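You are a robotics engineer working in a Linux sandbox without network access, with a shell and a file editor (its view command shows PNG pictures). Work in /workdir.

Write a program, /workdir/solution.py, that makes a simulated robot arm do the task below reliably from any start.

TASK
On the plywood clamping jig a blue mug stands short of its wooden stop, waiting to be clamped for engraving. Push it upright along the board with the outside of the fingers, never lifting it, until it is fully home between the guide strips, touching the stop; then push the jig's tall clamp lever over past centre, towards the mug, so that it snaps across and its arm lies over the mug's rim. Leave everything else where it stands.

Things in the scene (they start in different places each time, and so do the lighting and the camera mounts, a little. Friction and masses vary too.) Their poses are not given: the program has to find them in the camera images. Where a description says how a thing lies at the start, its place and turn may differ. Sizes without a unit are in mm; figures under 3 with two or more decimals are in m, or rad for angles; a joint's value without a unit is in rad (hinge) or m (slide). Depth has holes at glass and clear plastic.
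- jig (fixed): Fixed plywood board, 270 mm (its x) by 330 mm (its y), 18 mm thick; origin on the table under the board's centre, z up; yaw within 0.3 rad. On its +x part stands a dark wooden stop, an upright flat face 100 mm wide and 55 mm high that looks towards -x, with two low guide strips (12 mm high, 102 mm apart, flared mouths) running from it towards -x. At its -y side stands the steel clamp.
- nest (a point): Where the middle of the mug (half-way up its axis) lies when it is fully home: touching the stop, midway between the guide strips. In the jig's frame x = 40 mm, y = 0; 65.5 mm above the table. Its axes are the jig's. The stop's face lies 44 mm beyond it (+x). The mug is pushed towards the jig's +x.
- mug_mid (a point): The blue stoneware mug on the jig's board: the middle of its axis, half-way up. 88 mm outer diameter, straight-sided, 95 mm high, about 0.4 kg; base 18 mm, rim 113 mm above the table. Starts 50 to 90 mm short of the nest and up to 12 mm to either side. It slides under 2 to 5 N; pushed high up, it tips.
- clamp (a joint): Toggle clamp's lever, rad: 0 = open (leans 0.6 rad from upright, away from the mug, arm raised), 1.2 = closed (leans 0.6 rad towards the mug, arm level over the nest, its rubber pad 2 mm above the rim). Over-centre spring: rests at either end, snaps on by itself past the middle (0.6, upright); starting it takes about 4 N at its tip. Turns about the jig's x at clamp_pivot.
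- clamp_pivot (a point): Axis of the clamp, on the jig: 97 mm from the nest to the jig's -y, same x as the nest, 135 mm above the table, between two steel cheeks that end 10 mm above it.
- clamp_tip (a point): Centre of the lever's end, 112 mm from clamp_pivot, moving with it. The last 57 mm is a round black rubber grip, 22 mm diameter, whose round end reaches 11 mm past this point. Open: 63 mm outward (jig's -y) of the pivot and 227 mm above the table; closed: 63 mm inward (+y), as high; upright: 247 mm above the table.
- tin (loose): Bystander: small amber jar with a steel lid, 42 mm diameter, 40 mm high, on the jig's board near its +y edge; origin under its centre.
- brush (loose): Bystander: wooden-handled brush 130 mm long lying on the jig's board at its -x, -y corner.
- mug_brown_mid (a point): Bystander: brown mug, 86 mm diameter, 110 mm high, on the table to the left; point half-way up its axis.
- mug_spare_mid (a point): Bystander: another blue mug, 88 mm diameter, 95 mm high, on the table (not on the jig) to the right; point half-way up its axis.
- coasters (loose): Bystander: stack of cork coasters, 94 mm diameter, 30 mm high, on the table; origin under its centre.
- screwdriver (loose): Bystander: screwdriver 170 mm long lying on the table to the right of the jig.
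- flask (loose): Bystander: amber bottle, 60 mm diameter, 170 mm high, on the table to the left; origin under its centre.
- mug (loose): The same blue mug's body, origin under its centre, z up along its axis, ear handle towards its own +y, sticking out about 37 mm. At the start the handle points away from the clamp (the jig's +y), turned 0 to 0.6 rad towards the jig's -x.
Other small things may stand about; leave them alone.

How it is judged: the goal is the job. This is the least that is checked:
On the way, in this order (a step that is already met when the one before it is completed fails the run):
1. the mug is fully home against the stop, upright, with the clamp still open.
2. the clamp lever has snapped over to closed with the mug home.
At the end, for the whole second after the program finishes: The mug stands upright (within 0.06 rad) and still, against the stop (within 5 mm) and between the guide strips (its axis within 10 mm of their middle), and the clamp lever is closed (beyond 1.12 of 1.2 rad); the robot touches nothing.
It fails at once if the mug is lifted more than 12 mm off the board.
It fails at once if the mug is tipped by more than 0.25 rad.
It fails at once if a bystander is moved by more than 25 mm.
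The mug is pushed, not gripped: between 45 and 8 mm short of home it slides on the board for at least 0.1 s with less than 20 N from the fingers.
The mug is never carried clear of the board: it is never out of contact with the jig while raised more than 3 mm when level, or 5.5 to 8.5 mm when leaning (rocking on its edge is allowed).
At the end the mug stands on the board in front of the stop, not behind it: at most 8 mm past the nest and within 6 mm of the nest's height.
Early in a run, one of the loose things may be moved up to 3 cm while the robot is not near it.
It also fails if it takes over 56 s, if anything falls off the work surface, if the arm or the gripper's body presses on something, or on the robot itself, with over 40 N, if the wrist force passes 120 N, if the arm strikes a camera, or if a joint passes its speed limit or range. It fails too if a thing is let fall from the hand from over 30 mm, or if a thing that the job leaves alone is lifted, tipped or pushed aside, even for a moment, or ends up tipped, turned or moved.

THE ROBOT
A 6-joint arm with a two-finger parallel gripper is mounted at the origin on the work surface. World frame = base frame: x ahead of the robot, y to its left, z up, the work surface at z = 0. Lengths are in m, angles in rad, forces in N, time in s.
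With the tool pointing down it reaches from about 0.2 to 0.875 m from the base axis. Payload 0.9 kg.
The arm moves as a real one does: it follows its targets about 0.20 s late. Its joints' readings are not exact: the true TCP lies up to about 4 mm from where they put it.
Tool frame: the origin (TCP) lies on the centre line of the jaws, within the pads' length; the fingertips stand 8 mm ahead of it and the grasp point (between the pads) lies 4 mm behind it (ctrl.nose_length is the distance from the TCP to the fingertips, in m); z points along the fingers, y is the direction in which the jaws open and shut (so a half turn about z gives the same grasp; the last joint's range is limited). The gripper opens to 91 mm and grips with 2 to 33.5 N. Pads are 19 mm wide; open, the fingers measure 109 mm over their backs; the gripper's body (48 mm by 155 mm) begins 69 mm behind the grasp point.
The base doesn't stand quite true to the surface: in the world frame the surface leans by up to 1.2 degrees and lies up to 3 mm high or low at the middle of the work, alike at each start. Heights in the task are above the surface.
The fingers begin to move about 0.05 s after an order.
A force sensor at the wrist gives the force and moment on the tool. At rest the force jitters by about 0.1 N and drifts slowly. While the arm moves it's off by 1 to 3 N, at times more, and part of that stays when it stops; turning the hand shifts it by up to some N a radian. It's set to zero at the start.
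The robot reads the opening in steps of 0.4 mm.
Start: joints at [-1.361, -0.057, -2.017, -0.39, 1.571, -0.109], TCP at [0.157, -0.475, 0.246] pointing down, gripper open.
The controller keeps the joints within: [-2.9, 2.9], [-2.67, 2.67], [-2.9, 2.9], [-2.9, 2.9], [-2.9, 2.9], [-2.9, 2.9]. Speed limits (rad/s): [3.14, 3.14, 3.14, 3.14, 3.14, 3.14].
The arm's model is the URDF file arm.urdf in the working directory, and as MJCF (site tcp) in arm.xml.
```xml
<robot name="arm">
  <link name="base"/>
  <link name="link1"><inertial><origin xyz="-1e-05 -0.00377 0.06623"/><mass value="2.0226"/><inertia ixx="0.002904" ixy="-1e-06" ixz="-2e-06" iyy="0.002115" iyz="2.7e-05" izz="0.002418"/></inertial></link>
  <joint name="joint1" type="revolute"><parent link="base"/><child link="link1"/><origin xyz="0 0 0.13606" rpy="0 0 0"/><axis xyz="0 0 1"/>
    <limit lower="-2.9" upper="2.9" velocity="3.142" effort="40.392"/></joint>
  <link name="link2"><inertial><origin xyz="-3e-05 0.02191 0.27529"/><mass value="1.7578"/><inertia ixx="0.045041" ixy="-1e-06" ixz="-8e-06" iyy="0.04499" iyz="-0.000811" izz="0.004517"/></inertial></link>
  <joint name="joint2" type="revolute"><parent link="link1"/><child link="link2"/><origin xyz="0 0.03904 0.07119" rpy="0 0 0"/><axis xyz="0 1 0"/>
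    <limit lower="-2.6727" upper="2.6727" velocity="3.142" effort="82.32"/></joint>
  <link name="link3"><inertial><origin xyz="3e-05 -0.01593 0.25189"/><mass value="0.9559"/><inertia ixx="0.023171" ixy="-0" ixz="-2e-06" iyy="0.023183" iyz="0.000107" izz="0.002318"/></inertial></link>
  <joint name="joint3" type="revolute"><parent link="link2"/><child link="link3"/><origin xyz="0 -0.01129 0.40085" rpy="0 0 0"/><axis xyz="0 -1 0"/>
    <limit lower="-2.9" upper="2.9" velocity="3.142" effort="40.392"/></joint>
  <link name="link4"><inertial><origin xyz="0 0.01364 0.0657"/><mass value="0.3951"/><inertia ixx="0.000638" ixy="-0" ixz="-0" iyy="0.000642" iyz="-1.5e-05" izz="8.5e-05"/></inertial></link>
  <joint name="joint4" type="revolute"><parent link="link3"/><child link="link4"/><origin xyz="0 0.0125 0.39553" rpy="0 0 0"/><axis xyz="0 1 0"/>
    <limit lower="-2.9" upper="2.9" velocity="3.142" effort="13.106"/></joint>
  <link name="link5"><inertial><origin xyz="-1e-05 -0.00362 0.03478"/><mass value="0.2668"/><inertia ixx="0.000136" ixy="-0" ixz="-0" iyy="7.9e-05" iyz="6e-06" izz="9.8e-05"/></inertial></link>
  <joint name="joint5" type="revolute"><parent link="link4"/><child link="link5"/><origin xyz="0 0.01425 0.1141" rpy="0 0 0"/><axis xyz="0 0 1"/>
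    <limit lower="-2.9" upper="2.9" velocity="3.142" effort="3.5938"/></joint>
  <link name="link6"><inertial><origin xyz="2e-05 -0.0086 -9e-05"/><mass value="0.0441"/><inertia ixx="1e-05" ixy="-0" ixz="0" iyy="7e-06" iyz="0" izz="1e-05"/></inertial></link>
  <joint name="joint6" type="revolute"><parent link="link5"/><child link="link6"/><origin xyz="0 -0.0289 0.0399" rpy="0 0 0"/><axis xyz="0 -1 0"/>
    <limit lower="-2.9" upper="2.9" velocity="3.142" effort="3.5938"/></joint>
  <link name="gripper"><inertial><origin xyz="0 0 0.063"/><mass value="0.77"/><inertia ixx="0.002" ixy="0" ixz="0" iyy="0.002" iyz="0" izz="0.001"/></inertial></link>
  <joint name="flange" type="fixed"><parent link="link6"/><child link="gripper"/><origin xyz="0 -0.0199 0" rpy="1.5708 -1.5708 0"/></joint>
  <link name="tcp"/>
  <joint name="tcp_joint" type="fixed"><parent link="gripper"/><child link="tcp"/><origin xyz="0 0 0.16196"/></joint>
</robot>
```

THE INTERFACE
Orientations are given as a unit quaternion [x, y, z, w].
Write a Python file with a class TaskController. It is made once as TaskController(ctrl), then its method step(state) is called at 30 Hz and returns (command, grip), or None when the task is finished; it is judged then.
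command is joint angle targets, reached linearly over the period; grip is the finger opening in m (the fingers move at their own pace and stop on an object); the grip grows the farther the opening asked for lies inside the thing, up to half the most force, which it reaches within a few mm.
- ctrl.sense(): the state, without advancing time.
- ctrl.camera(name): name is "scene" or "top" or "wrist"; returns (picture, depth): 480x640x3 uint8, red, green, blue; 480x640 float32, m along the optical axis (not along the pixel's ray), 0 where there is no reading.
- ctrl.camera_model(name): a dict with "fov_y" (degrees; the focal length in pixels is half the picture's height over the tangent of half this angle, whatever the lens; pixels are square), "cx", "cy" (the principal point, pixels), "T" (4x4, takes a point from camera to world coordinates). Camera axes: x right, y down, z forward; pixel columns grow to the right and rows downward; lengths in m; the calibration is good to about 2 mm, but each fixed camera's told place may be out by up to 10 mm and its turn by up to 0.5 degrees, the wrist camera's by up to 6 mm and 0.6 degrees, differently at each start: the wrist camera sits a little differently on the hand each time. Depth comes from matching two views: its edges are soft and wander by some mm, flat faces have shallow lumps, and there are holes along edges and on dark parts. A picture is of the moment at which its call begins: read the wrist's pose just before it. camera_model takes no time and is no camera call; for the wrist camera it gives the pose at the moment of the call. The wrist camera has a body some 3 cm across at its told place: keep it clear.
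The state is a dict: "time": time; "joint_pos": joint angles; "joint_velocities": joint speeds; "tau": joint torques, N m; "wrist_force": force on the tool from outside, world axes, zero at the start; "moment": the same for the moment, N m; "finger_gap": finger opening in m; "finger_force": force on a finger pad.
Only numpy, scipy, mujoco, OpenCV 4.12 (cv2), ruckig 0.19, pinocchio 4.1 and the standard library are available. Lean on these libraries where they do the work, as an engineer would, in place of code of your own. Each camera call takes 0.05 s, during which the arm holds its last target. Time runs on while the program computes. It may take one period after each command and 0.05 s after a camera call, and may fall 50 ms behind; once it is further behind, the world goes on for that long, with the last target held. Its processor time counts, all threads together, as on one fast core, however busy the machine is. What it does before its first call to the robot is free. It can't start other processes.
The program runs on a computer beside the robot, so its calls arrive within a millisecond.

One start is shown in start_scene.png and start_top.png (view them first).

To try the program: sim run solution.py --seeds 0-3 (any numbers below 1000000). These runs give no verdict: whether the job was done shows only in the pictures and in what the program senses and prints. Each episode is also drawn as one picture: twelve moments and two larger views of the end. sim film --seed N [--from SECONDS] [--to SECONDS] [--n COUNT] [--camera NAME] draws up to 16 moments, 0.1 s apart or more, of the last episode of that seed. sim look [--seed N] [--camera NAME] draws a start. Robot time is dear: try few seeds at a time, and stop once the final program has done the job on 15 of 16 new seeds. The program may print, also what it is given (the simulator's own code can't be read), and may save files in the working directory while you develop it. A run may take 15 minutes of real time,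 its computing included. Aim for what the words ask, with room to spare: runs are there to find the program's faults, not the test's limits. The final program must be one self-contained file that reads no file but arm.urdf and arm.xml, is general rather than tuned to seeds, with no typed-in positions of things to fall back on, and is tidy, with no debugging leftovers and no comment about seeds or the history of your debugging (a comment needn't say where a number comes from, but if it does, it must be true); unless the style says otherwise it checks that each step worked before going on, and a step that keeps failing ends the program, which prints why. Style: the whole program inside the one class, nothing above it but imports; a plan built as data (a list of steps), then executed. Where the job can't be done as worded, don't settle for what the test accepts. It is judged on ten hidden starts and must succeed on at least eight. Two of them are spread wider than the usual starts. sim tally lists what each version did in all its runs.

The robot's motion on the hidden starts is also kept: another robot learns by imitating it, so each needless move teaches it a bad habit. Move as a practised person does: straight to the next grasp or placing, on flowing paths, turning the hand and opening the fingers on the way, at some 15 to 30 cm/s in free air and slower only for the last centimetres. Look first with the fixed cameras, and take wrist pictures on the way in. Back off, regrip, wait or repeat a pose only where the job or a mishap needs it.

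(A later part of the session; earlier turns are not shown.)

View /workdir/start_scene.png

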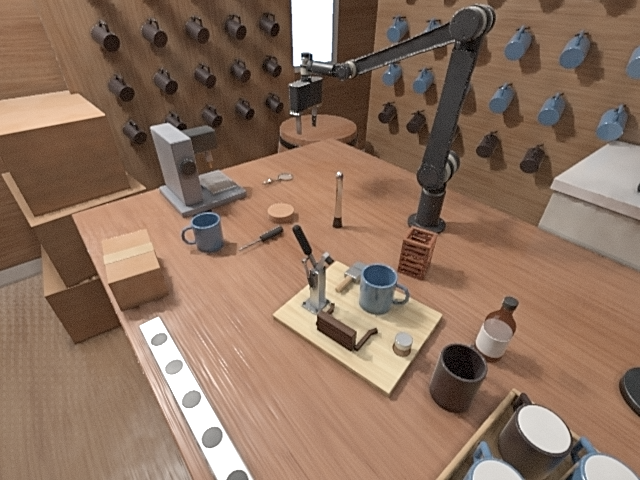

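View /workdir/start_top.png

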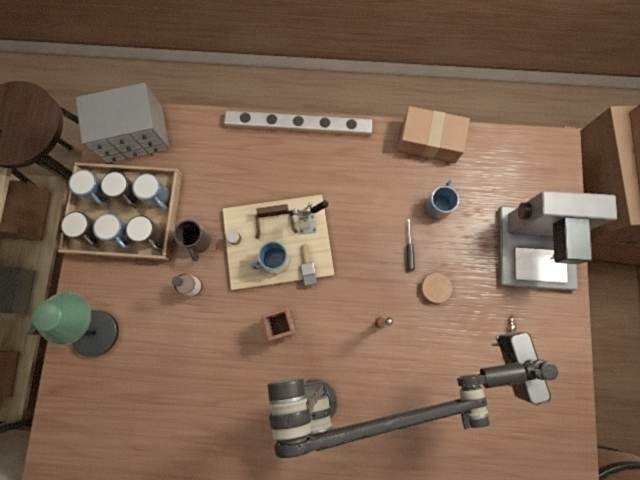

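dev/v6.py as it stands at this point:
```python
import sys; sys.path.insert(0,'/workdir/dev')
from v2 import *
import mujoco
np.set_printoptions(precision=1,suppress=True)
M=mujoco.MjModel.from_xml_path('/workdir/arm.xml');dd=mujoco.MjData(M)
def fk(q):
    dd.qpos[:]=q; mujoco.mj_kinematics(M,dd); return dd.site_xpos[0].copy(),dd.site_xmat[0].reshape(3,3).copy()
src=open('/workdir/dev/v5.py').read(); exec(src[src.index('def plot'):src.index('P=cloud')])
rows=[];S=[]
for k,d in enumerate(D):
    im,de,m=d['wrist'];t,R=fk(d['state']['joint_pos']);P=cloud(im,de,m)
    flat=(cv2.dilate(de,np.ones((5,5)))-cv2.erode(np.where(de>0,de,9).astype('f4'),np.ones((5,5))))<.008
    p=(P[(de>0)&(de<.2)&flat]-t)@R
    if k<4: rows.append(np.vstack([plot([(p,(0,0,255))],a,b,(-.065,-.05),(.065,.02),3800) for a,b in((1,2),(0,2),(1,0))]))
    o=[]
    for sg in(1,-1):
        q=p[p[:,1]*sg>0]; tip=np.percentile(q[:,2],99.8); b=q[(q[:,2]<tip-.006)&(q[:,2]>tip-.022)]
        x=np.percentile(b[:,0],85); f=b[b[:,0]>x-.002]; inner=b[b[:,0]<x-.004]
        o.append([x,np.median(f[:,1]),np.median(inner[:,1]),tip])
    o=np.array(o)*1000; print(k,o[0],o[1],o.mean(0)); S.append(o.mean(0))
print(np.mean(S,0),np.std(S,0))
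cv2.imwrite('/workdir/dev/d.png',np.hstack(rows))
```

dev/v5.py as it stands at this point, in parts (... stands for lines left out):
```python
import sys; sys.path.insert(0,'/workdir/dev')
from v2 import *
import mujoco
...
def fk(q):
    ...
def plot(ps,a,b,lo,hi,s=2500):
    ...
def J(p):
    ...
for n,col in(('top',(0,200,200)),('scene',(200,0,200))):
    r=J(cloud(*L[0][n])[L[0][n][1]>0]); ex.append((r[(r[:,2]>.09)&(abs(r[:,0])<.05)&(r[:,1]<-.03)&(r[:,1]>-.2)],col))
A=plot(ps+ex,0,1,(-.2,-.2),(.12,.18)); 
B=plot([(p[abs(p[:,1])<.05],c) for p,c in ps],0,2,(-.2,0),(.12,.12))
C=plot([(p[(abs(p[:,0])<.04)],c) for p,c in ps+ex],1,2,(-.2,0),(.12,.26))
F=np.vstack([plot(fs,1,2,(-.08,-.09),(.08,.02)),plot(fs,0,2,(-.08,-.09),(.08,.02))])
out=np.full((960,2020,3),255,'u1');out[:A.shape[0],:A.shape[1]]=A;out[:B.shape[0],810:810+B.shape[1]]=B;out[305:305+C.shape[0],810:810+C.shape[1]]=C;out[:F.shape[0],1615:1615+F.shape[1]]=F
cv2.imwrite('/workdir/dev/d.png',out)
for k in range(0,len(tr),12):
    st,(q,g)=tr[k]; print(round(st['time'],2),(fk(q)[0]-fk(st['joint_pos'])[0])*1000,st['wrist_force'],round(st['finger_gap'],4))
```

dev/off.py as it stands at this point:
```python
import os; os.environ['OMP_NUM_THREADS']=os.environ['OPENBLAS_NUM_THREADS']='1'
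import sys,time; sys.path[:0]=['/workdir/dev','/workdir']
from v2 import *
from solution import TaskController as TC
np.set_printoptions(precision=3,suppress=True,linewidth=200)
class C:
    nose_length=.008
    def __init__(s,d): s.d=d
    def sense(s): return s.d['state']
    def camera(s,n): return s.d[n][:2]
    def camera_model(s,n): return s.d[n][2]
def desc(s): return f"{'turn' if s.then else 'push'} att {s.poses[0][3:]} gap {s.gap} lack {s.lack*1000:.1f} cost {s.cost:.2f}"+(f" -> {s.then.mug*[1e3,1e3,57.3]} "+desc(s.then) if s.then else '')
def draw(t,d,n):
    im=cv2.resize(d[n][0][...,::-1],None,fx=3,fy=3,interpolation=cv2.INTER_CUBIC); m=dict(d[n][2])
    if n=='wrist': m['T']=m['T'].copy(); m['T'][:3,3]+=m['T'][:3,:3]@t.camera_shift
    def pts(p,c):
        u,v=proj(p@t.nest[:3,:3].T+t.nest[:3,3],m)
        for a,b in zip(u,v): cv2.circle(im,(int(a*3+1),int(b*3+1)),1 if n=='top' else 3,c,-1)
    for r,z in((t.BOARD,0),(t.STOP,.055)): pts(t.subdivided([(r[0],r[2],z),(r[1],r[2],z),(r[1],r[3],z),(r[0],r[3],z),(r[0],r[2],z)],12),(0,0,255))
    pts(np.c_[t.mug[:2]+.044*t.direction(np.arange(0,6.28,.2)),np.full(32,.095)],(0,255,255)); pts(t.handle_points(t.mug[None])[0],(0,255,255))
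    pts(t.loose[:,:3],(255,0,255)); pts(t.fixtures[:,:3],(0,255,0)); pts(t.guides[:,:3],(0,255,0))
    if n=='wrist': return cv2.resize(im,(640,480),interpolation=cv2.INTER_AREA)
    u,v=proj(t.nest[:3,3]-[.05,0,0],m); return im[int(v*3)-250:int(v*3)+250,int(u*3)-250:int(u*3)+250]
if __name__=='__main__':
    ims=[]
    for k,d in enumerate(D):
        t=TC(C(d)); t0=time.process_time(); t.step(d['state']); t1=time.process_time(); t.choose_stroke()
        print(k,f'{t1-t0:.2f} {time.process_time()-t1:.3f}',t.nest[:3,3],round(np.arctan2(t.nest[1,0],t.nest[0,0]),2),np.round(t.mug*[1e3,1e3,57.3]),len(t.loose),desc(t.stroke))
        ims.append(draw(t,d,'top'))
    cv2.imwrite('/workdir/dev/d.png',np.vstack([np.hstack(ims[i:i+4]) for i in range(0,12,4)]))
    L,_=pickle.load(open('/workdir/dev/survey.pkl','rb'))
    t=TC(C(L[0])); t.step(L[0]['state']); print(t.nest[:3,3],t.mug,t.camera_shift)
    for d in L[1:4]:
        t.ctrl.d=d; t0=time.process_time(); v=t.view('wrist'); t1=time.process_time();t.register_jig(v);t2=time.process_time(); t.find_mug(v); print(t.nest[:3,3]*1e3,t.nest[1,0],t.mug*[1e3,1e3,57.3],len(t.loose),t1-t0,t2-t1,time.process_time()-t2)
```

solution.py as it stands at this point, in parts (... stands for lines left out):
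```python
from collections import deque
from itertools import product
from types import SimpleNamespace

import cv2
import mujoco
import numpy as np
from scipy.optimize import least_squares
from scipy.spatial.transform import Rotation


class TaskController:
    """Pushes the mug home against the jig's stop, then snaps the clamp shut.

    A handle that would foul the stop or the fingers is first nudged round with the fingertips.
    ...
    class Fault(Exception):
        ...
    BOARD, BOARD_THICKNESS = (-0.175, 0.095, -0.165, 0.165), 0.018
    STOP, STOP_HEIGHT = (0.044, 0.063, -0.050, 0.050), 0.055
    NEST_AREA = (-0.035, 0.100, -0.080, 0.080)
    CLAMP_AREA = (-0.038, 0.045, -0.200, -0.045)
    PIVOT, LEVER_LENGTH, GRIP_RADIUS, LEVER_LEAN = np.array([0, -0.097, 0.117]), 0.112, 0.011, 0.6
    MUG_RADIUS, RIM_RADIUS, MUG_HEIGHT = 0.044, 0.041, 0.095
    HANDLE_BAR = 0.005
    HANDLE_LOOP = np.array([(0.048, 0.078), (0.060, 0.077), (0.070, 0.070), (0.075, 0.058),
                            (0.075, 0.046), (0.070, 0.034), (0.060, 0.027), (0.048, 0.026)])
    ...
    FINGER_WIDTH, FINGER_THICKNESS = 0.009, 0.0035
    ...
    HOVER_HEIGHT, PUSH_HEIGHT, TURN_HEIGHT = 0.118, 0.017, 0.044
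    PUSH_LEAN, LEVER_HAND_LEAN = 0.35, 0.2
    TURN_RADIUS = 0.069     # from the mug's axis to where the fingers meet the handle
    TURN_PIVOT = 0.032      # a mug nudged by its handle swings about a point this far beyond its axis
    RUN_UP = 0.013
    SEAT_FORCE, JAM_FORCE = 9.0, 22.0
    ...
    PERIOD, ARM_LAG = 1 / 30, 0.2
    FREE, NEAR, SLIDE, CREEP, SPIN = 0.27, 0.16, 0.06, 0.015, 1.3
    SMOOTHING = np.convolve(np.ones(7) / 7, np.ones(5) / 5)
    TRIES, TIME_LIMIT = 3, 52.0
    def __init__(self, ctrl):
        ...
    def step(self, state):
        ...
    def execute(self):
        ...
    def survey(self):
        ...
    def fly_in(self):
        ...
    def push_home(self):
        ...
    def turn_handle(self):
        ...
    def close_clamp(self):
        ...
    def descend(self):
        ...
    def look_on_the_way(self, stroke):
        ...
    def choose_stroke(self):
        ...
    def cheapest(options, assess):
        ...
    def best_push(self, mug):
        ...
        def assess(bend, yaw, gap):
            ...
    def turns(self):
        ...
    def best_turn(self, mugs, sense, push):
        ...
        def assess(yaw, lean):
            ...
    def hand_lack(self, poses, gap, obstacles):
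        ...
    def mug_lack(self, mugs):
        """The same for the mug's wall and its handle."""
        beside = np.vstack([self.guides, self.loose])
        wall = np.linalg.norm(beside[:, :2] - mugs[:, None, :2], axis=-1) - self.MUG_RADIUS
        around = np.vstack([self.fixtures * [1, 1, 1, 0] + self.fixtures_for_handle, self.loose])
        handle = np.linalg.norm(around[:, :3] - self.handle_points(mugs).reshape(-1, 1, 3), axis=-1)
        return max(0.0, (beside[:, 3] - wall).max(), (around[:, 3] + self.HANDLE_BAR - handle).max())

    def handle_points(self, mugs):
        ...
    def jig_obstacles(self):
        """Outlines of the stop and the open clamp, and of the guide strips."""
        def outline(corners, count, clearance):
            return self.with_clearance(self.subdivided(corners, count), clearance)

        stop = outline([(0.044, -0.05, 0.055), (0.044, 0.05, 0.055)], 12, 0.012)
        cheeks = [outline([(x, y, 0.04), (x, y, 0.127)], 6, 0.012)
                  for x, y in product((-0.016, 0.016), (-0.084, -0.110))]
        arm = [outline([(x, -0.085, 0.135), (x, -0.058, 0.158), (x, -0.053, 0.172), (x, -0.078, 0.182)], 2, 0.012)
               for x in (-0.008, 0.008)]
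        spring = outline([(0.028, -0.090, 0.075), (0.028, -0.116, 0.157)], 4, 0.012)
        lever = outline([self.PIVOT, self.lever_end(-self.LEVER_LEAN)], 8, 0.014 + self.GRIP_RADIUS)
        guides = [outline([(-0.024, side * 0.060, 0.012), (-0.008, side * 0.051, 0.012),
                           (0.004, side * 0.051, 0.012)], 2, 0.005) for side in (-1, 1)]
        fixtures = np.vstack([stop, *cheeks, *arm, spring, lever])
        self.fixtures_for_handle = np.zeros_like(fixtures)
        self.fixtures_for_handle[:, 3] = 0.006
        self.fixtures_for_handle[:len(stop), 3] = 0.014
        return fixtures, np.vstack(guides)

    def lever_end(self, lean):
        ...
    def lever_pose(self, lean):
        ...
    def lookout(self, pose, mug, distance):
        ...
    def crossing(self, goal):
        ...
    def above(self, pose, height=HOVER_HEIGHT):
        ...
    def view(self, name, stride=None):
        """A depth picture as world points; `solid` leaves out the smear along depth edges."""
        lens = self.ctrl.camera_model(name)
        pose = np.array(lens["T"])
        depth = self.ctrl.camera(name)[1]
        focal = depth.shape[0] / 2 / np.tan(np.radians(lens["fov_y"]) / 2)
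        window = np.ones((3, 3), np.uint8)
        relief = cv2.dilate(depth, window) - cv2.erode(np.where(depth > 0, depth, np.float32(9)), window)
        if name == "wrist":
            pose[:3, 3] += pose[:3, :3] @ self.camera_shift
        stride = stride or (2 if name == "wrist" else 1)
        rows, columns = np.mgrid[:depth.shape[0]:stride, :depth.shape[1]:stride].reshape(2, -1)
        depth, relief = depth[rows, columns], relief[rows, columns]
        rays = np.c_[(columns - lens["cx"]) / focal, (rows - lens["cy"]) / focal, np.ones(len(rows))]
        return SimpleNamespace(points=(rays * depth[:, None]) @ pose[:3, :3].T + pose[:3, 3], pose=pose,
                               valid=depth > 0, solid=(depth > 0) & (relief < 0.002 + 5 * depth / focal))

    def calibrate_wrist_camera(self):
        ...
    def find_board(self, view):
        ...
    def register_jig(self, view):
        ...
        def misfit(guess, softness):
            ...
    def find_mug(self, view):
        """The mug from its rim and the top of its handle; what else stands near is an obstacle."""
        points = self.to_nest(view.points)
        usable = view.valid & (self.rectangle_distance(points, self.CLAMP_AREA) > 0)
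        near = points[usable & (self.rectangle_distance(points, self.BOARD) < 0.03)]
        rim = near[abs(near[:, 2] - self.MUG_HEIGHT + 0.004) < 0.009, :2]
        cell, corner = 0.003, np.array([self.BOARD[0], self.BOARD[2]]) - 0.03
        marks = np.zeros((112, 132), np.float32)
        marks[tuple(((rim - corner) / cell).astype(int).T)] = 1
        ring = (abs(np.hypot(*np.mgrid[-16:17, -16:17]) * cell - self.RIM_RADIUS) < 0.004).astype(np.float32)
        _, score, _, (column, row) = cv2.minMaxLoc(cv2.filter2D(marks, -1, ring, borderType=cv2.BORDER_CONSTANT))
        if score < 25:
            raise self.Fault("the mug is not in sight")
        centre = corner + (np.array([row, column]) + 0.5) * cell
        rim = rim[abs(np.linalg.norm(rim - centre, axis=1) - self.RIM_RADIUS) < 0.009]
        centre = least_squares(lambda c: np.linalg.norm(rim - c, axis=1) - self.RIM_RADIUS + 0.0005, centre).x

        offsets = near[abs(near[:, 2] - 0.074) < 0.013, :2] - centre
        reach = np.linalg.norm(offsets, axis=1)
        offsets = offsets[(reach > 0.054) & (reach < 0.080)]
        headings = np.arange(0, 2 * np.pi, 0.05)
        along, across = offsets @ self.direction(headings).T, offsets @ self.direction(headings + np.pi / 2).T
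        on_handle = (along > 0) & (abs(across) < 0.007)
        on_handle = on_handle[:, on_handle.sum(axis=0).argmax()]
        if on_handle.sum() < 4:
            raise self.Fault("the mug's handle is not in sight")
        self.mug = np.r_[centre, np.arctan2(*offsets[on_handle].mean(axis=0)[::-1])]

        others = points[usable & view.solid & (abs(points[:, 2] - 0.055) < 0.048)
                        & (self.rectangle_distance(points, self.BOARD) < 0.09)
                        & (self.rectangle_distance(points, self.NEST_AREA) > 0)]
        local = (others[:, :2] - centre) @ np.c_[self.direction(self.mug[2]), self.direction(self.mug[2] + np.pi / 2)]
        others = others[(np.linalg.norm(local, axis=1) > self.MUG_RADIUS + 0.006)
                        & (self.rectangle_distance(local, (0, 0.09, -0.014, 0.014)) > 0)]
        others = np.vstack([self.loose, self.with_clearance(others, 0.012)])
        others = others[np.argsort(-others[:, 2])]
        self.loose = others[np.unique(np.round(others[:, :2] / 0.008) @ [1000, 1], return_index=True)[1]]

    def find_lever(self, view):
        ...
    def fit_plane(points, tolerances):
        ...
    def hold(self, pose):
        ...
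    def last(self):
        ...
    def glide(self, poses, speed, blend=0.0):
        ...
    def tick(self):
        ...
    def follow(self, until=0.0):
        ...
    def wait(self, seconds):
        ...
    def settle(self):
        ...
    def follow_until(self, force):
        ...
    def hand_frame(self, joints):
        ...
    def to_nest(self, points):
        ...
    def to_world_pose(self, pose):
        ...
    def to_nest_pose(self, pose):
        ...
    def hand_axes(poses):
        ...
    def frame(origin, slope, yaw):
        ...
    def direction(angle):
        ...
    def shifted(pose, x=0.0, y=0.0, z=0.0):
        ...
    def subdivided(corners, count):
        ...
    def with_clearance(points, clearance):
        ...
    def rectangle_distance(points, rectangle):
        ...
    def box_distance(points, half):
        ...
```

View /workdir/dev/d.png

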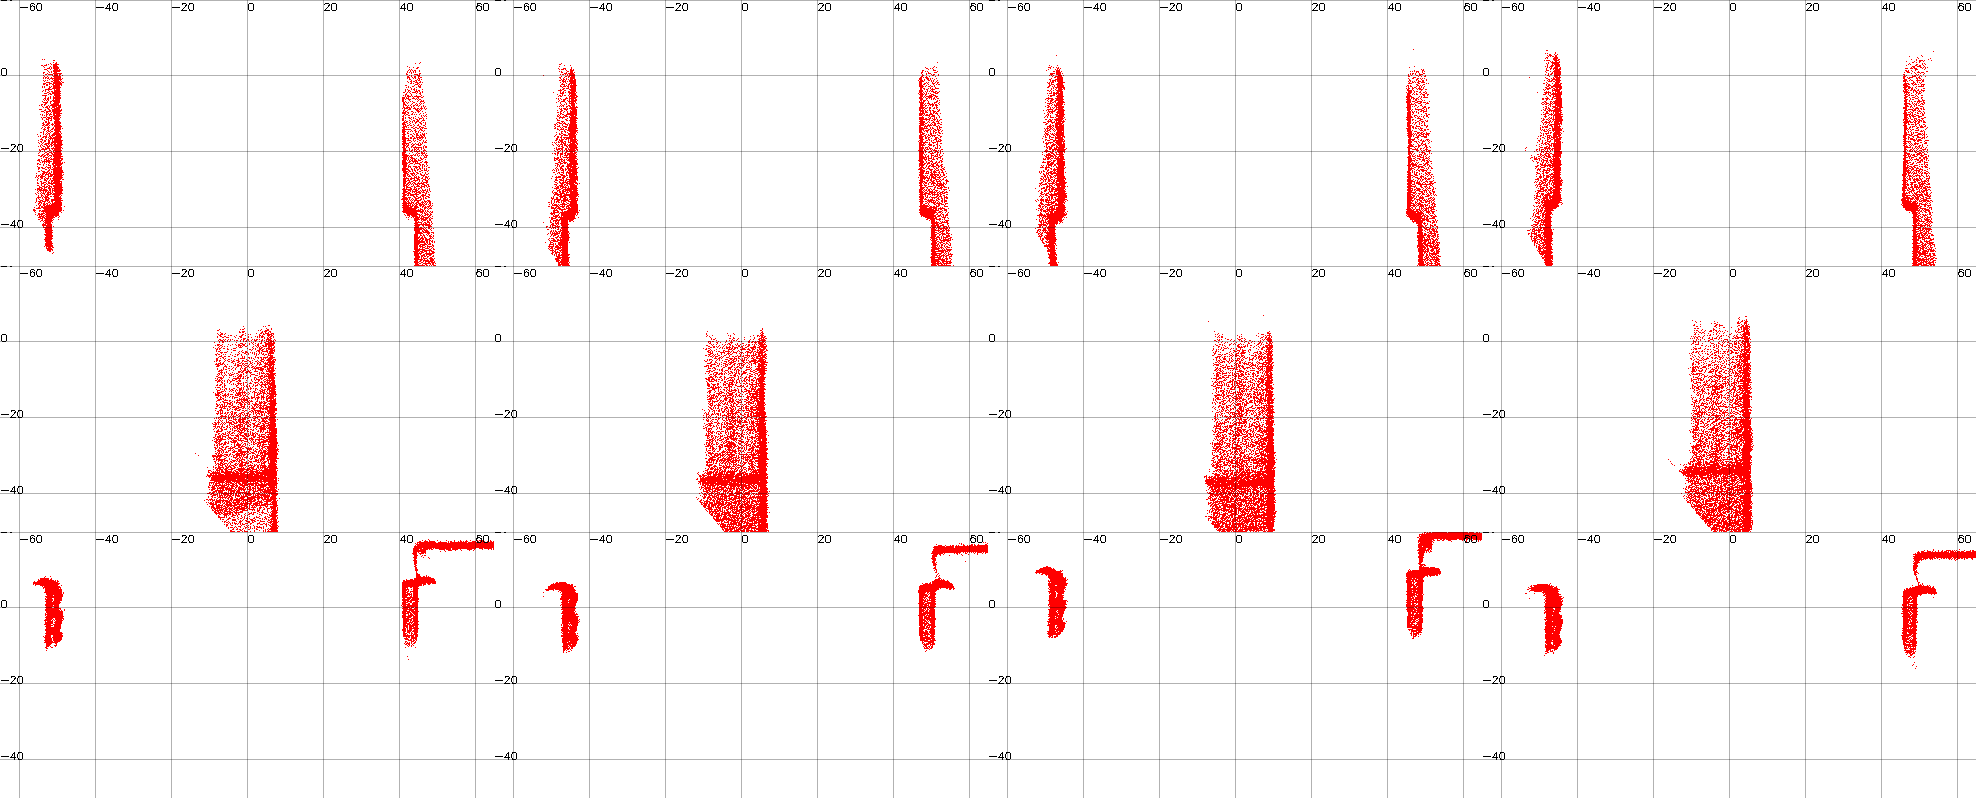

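```bash
cd /workdir; cat > dev/v7.py <<'E'
from off import *
src=open('/workdir/dev/v5.py').read(); exec(src[src.index('def plot'):src.index('P=cloud')])
ims=[]
for d in D:
    t=TC(C(d)); v=t.view('top'); t.nest=t.find_board(v); a=t.nest.copy(); t.register_jig(v); print((t.nest-a)[:3,3]*1e3,(t.nest-a)[1,0])
    p=t.to_nest(v.points[v.valid]); p=p[np.argsort(p[:,2])]
    col=cv2.applyColorMap(np.clip(p[:,2]/.1*255,0,255).astype('u1')[:,None],cv2.COLORMAP_TURBO)[:,0]
    im=np.zeros((450,450,3),'u1')
    for q,c in zip(p,col):
        if abs(q[0]+.04)<.15 and abs(q[1])<.15: cv2.circle(im,(int(225-q[1]*1500),int(225-(q[0]+.04)*1500)),2,c.tolist(),-1)
    ims.append(im)
cv2.imwrite('/workdir/dev/d.png',np.vstack([np.hstack(ims[i:i+4]) for i in range(0,12,4)]))
E
python3 dev/v7.py
```

View /workdir/dev/d.png

```text
[-0.75  -2.465  0.363] -0.01195079224736123
[-1.422  2.835  1.678] -0.0030763284692100767
[-3.419 -2.955  0.589] -0.02410729030688824
[-5.098 -2.759  1.292] -0.019671887185895853
[-3.707 -1.125  0.903] 0.0009196465438370549
[-4.461 -1.541  1.363] -0.027205090935925075
[-1.269 -2.34   1.043] -0.00488697813946376
[-3.487 -2.464  0.99 ] -0.025140275955167324
[-5.257 -1.13   0.855] -0.006199260950410401
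[-3.349 -0.761  0.587] -0.016058302264942675
[-3.678 -0.702  1.08 ] -0.008801785303493459
[0.293 0.369 0.27 ] -0.016256116321443914
```

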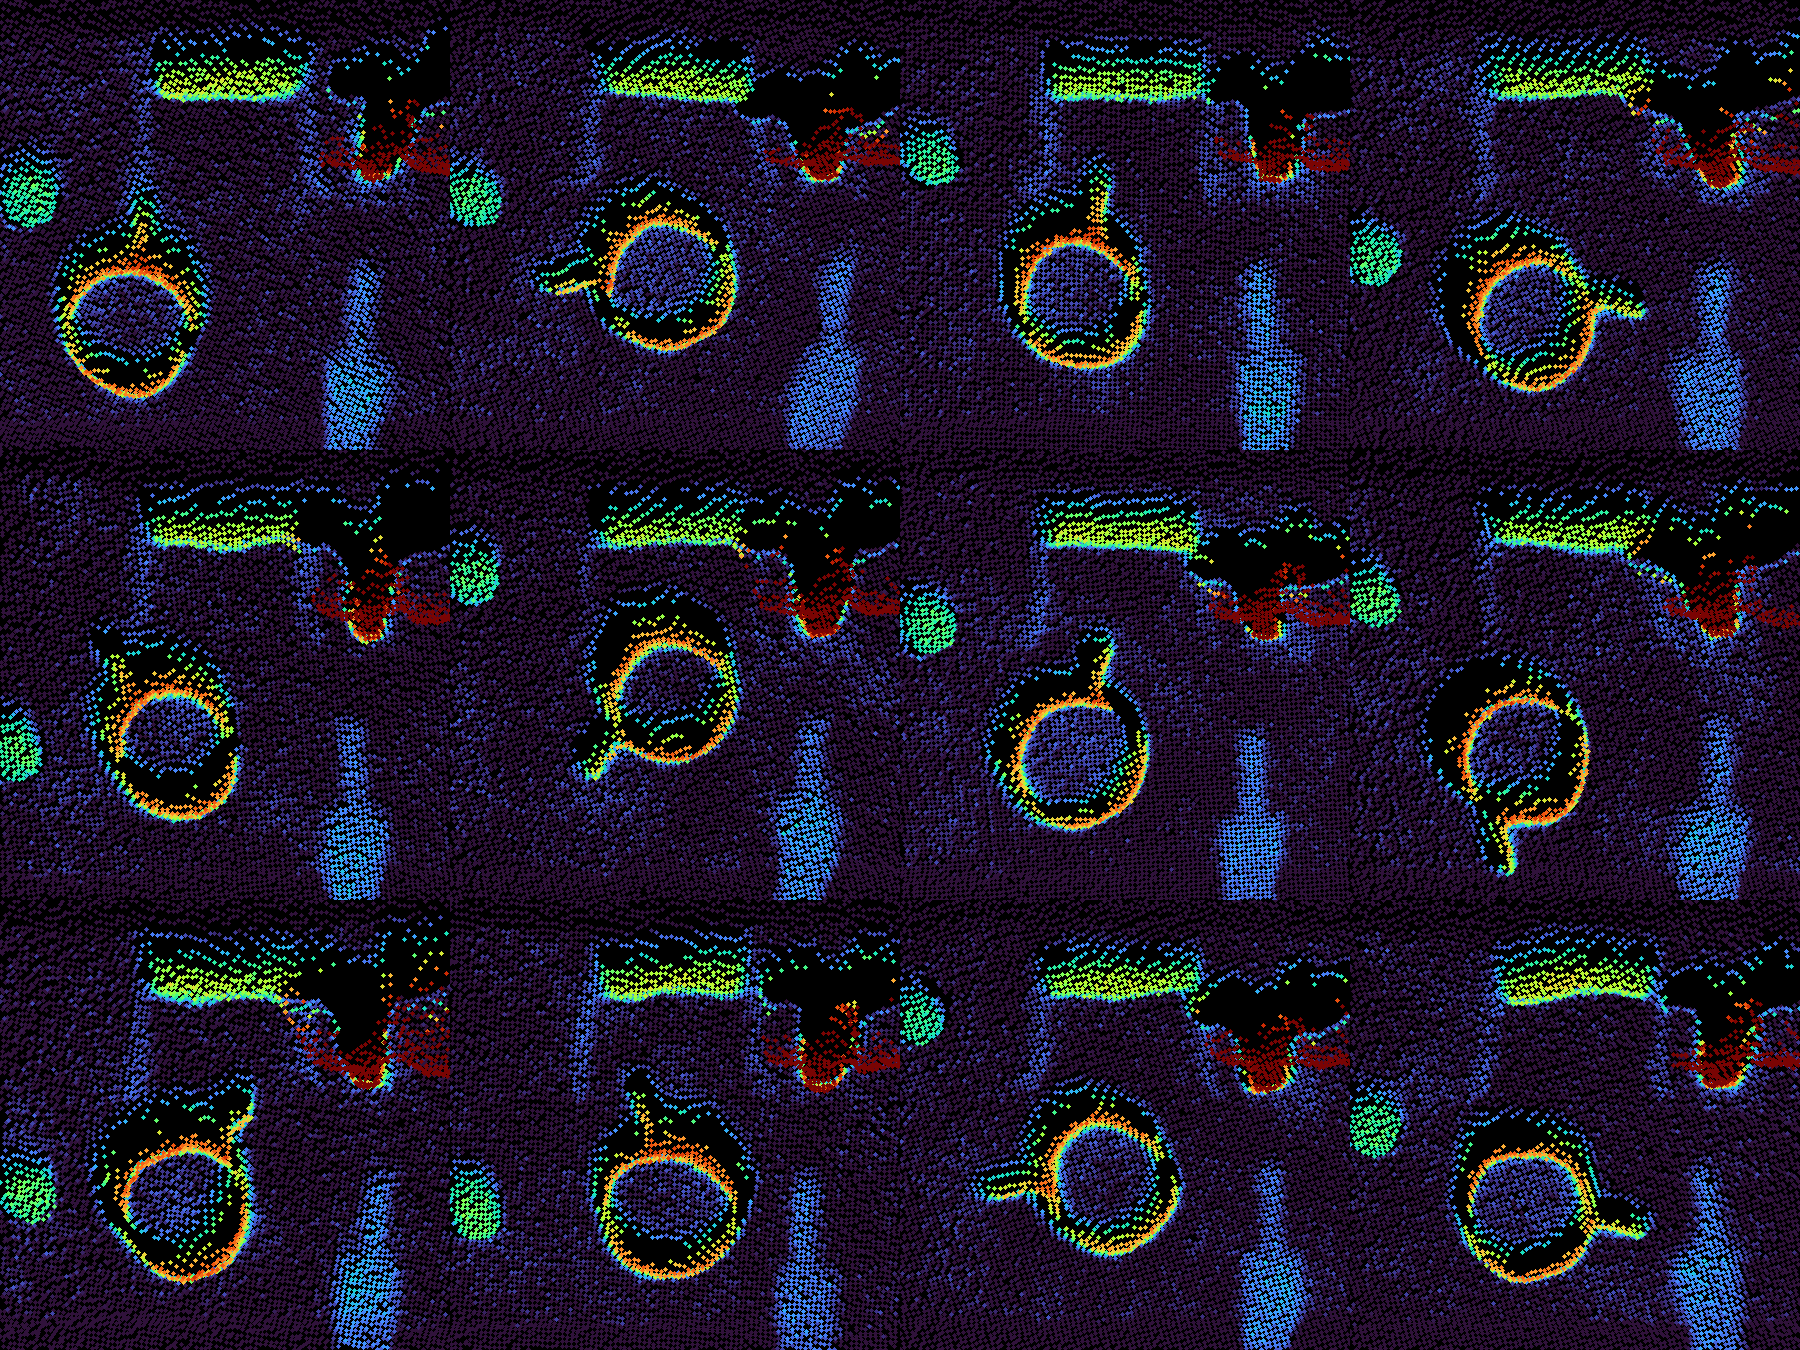

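```bash
cd /workdir; python3 - <<'E'
s=open('solution.py').read()
def R(a,b):
    global s
    assert a in s,a
    s=s.replace(a,b)
R('''"""A depth picture as world points; `solid` leaves out the smear along depth edges."""''','''"""A depth picture as world points.

        `solid` leaves out the smear along depth edges; `sag` is how much too low thin things may read.
        """''')
R('''valid=depth > 0, solid=(depth > 0) & (relief < 0.002 + 5 * depth / focal))''','''valid=depth > 0, solid=(depth > 0) & (relief < 0.002 + 4 * depth / focal),
                               sag=0.0 if name == "wrist" else 0.02)''')
R('''rim = near[abs(near[:, 2] - self.MUG_HEIGHT + 0.004) < 0.009, :2]''','''rim = near[(near[:, 2] > self.MUG_HEIGHT - 0.012 - view.sag) & (near[:, 2] < self.MUG_HEIGHT + 0.006), :2]''')
R('''near[abs(near[:, 2] - 0.074) < 0.013, :2] - centre''','''near[(near[:, 2] > 0.061 - 0.8 * view.sag) & (near[:, 2] < 0.087), :2] - centre''')
R('''        on_handle = on_handle[:, on_handle.sum(axis=0).argmax()]
''','''        flanks = (along > 0) & (abs(abs(across) - 0.016) < 0.0035)
        on_handle = on_handle[:, (on_handle.sum(axis=0) - flanks.sum(axis=0)).argmax()]
''')
R('''self.MUG_RADIUS + 0.006)
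                        & (self.rectangle_distance(local, (0, 0.09, -0.014, 0.014)) > 0)]''','''self.MUG_RADIUS + 0.006 + view.sag)
                        & (self.rectangle_distance(local, (0, 0.09, -0.014, 0.014)) > view.sag / 2)]''')
open('solution.py','w').write(s)
E
python3 dev/off.py
```

View /workdir/dev/d.png

```text
0 0.42 0.149 [0.652 0.06  0.015] 0.27 [-109.   64.   -6.] 120 push att [-0.297 -0.335  0.102] gap 0.044 lack 11.4 cost 14.95
1 0.31 0.011 [0.561 0.016 0.026] -0.32 [-78.   4.  93.] 117 push att [-0.151 -0.346  0.053] gap 0.044 lack 0.0 cost 0.19
survey the bench: no stroke has room for the hand and the mug
survey the bench: no stroke has room for the hand and the mug
survey the bench: no stroke has room for the hand and the mug
stopped: could not survey the bench
Traceback (most recent call last):
  File "/workdir/dev/off.py", line 27, in <module>
    t=TC(C(d)); t0=time.process_time(); t.step(d['state']); t1=time.process_time(); t.choose_stroke()
                                                                                    ~~~~~~~~~~~~~~~^^
  File "/workdir/solution.py", line 203, in choose_stroke
    raise self.Fault("no stroke has room for the hand and the mug")
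solution.TaskController.Fault: no stroke has room for the hand and the mug
```

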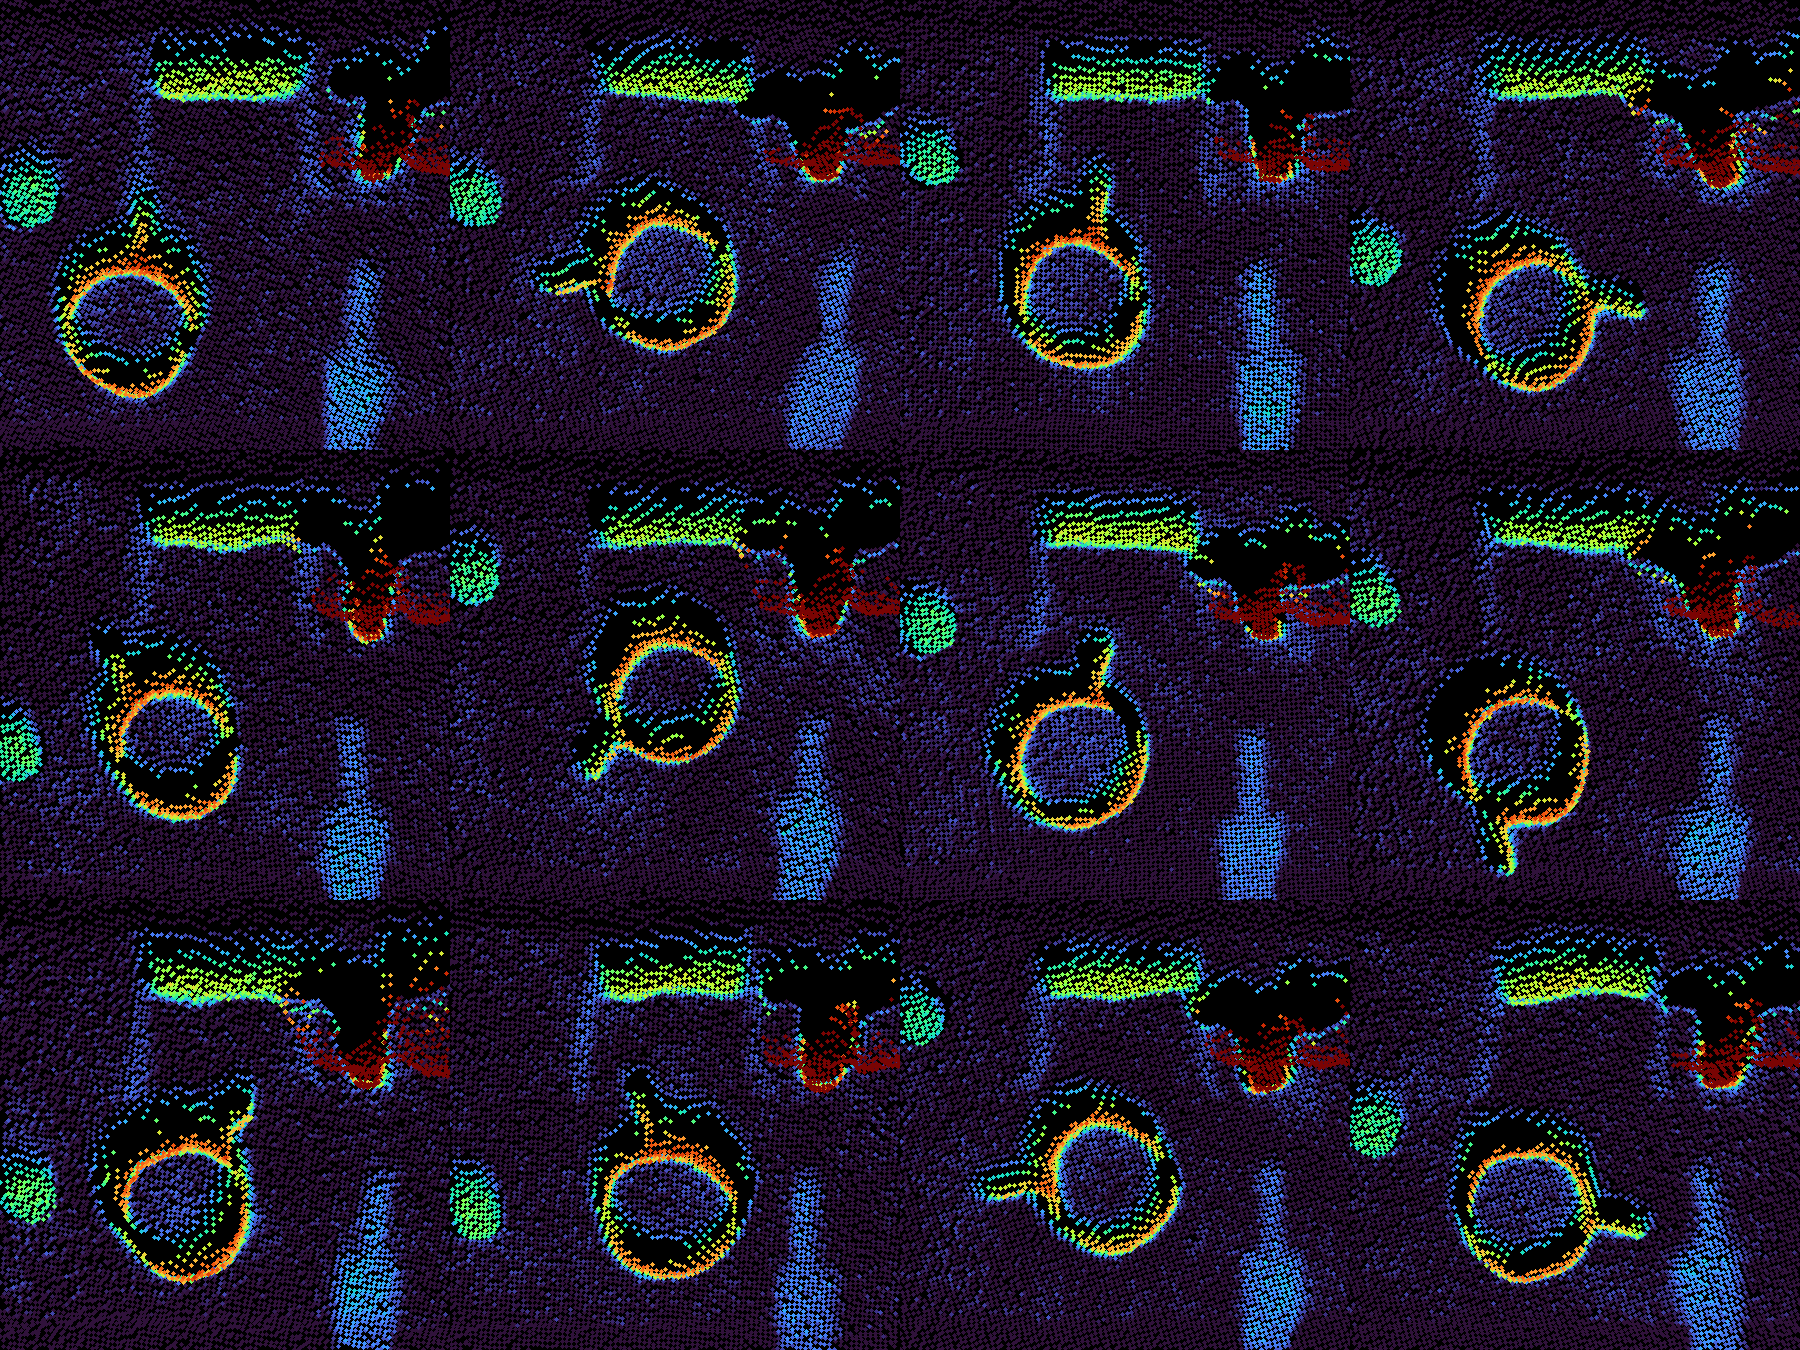

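```bash
cd /workdir; cat > dev/ed.py <<'E'
s=open('/workdir/solution.py').read()
def R(a,b):
    global s
    assert s.count(a)==1,(s.count(a),a)
    s=s.replace(a,b); open('/workdir/solution.py','w').write(s)
E
python3 - <<'E'
import sys; sys.path.insert(0,'dev')
from ed import R
R('''        around = np.vstack([self.fixtures * [1, 1, 1, 0] + self.fixtures_for_handle, self.loose])
        handle = np.linalg.norm(around[:, :3] - self.handle_points(mugs).reshape(-1, 1, 3), axis=-1)
        return max(0.0, (beside[:, 3] - wall).max(), (around[:, 3] + self.HANDLE_BAR - handle).max())
''','''        handle = self.handle_points(mugs).reshape(-1, 3)
        around = np.vstack([self.with_clearance(self.fixtures[:, :3], 0.005), self.loose])
        return max(0.0, (beside[:, 3] - wall).max(),
                   (around[:, 3] + self.HANDLE_BAR - cdist(handle, around[:, :3])).max(),
                   0.012 + self.HANDLE_BAR - self.rectangle_distance(handle, self.STOP).min())
''')
R('''        fixtures = np.vstack([stop, *cheeks, *arm, spring, lever])
        self.fixtures_for_handle = np.zeros_like(fixtures)
        self.fixtures_for_handle[:, 3] = 0.006
        self.fixtures_for_handle[:len(stop), 3] = 0.014
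        return fixtures, np.vstack(guides)
''','''        return np.vstack([stop, *cheeks, *arm, spring, lever]), np.vstack(guides)
''')
R("wall = np.linalg.norm(beside[:, :2] - mugs[:, None, :2], axis=-1)","wall = cdist(mugs[:, :2], beside[:, :2])")
R("from scipy.spatial.transform","from scipy.spatial.distance import cdist\nfrom scipy.spatial.transform")
R("(abs(points[:, 2] - 0.055) < 0.048)","(points[:, 2] > 0.007 + view.sag / 5) & (points[:, 2] < 0.1)")
E
sed -i 's/t1=time.process_time(); t.choose_stroke()/t1=time.process_time(); t.stroke and t.choose_stroke()/; s/desc(t.stroke))/t.stroke and desc(t.stroke))/' dev/off.py; python3 dev/off.py
```

View /workdir/dev/d.png

```text
0 0.26 0.021 [0.652 0.06  0.015] 0.27 [-109.   64.   -6.] 94 turn att [-1.571 -0.141 -0.141] gap 0.0 lack 0.6 cost 3.46 -> [-134.29    35.657  -77.928] push att [-0.163 -0.345  0.057] gap 0.034 lack 0.0 cost 0.15
1 0.23 0.002 [0.561 0.016 0.026] -0.32 [-78.   4.  93.] 79 push att [-0.051 -0.35   0.018] gap 0.034 lack 0.0 cost 0.04
2 0.35 0.114 [0.614 0.038 0.027] 0.05 [-91.  31. -12.] 70 turn att [-0.524 -0.141  0.141] gap 0.0 lack 1.1 cost 4.02 -> [-116.544   68.681   80.22 ] push att [-0.35  -0.329  0.12 ] gap 0.044 lack 0.0 cost 0.50
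3 0.26 0.001 [0.617 0.081 0.03 ] -0.27 [-104.   28.  -83.] 79 push att [-0.144 -0.346  0.05 ] gap 0.034 lack 0.0 cost 0.17
4 0.30 0.082 [0.684 0.024 0.018] -0.14 [-90.  33.  35.] 137 turn att [ 0.524 -0.141  0.141] gap 0.0 lack 6.7 cost 8.83 -> [-129.651   43.471  114.6  ] push att [-0.181 -0.344  0.063] gap 0.034 lack 0.0 cost 0.22
5 0.22 0.002 [ 0.678 -0.038  0.01 ] -0.27 [-56.   3. 132.] 163 push att [ 0.048 -0.35  -0.017] gap 0.034 lack 0.0 cost 0.14
6 0.34 0.095 [0.496 0.098 0.02 ] -0.07 [-97.  31. -14.] 78 turn att [-1.571  0.     0.   ] gap 0.0 lack 0.0 cost 3.96 -> [-123.09    70.184   80.22 ] push att [-0.336 -0.33   0.116] gap 0.044 lack 0.0 cost 0.46
7 0.21 0.001 [0.624 0.138 0.013] -0.17 [-96.  33. 170.] 89 push att [-0.195 -0.343  0.068] gap 0.034 lack 0.0 cost 0.25
8 0.35 0.092 [0.642 0.243 0.025] 0.17 [-96.  27. -32.] 107 turn att [-1.047 -0.141  0.141] gap 0.0 lack 3.7 cost 4.30 -> [-116.974   12.126  -77.928] push att [-0.061 -0.349  0.021] gap 0.034 lack 0.0 cost 0.05
9 0.25 0.014 [0.649 0.04  0.022] 0.16 [-98.   4.  14.] 69 turn att [-1.571  0.     0.   ] gap 0.0 lack 0.0 cost 3.13 -> [-123.807   27.847   80.22 ] push att [-0.152 -0.346  0.053] gap 0.034 lack 0.0 cost 0.14
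10 0.24 0.001 [0.529 0.027 0.016] -0.29 [-79.  11.  95.] 70 push att [-0.127 -0.347  0.044] gap 0.034 lack 0.0 cost 0.11
11 0.27 0.002 [ 0.578 -0.093  0.015] -0.23 [ -99.   31. -100.] 79 push att [-0.166 -0.345  0.058] gap 0.034 lack 0.0 cost 0.20
[0.613 0.038 0.027] [-0.09   0.031 -0.196] [-0.  0.  0.]
[613.452  45.09   17.8  ] 0.05174231617412433 [-93.167  32.418 -12.121] 100 0.006173083999999385 0.02484414000000079 0.010101828999999896
[613.028  45.056  17.805] 0.049818577198137294 [-92.374  32.246 -11.998] 107 0.005789273000000428 0.023565510000000067 0.010994832999999815
[615.009  47.151  19.347] 0.04818299606172945 [-92.708  31.333 -11.18 ] 107 0.005642551000000218 0.023825970999999946 0.011382247000000234
```

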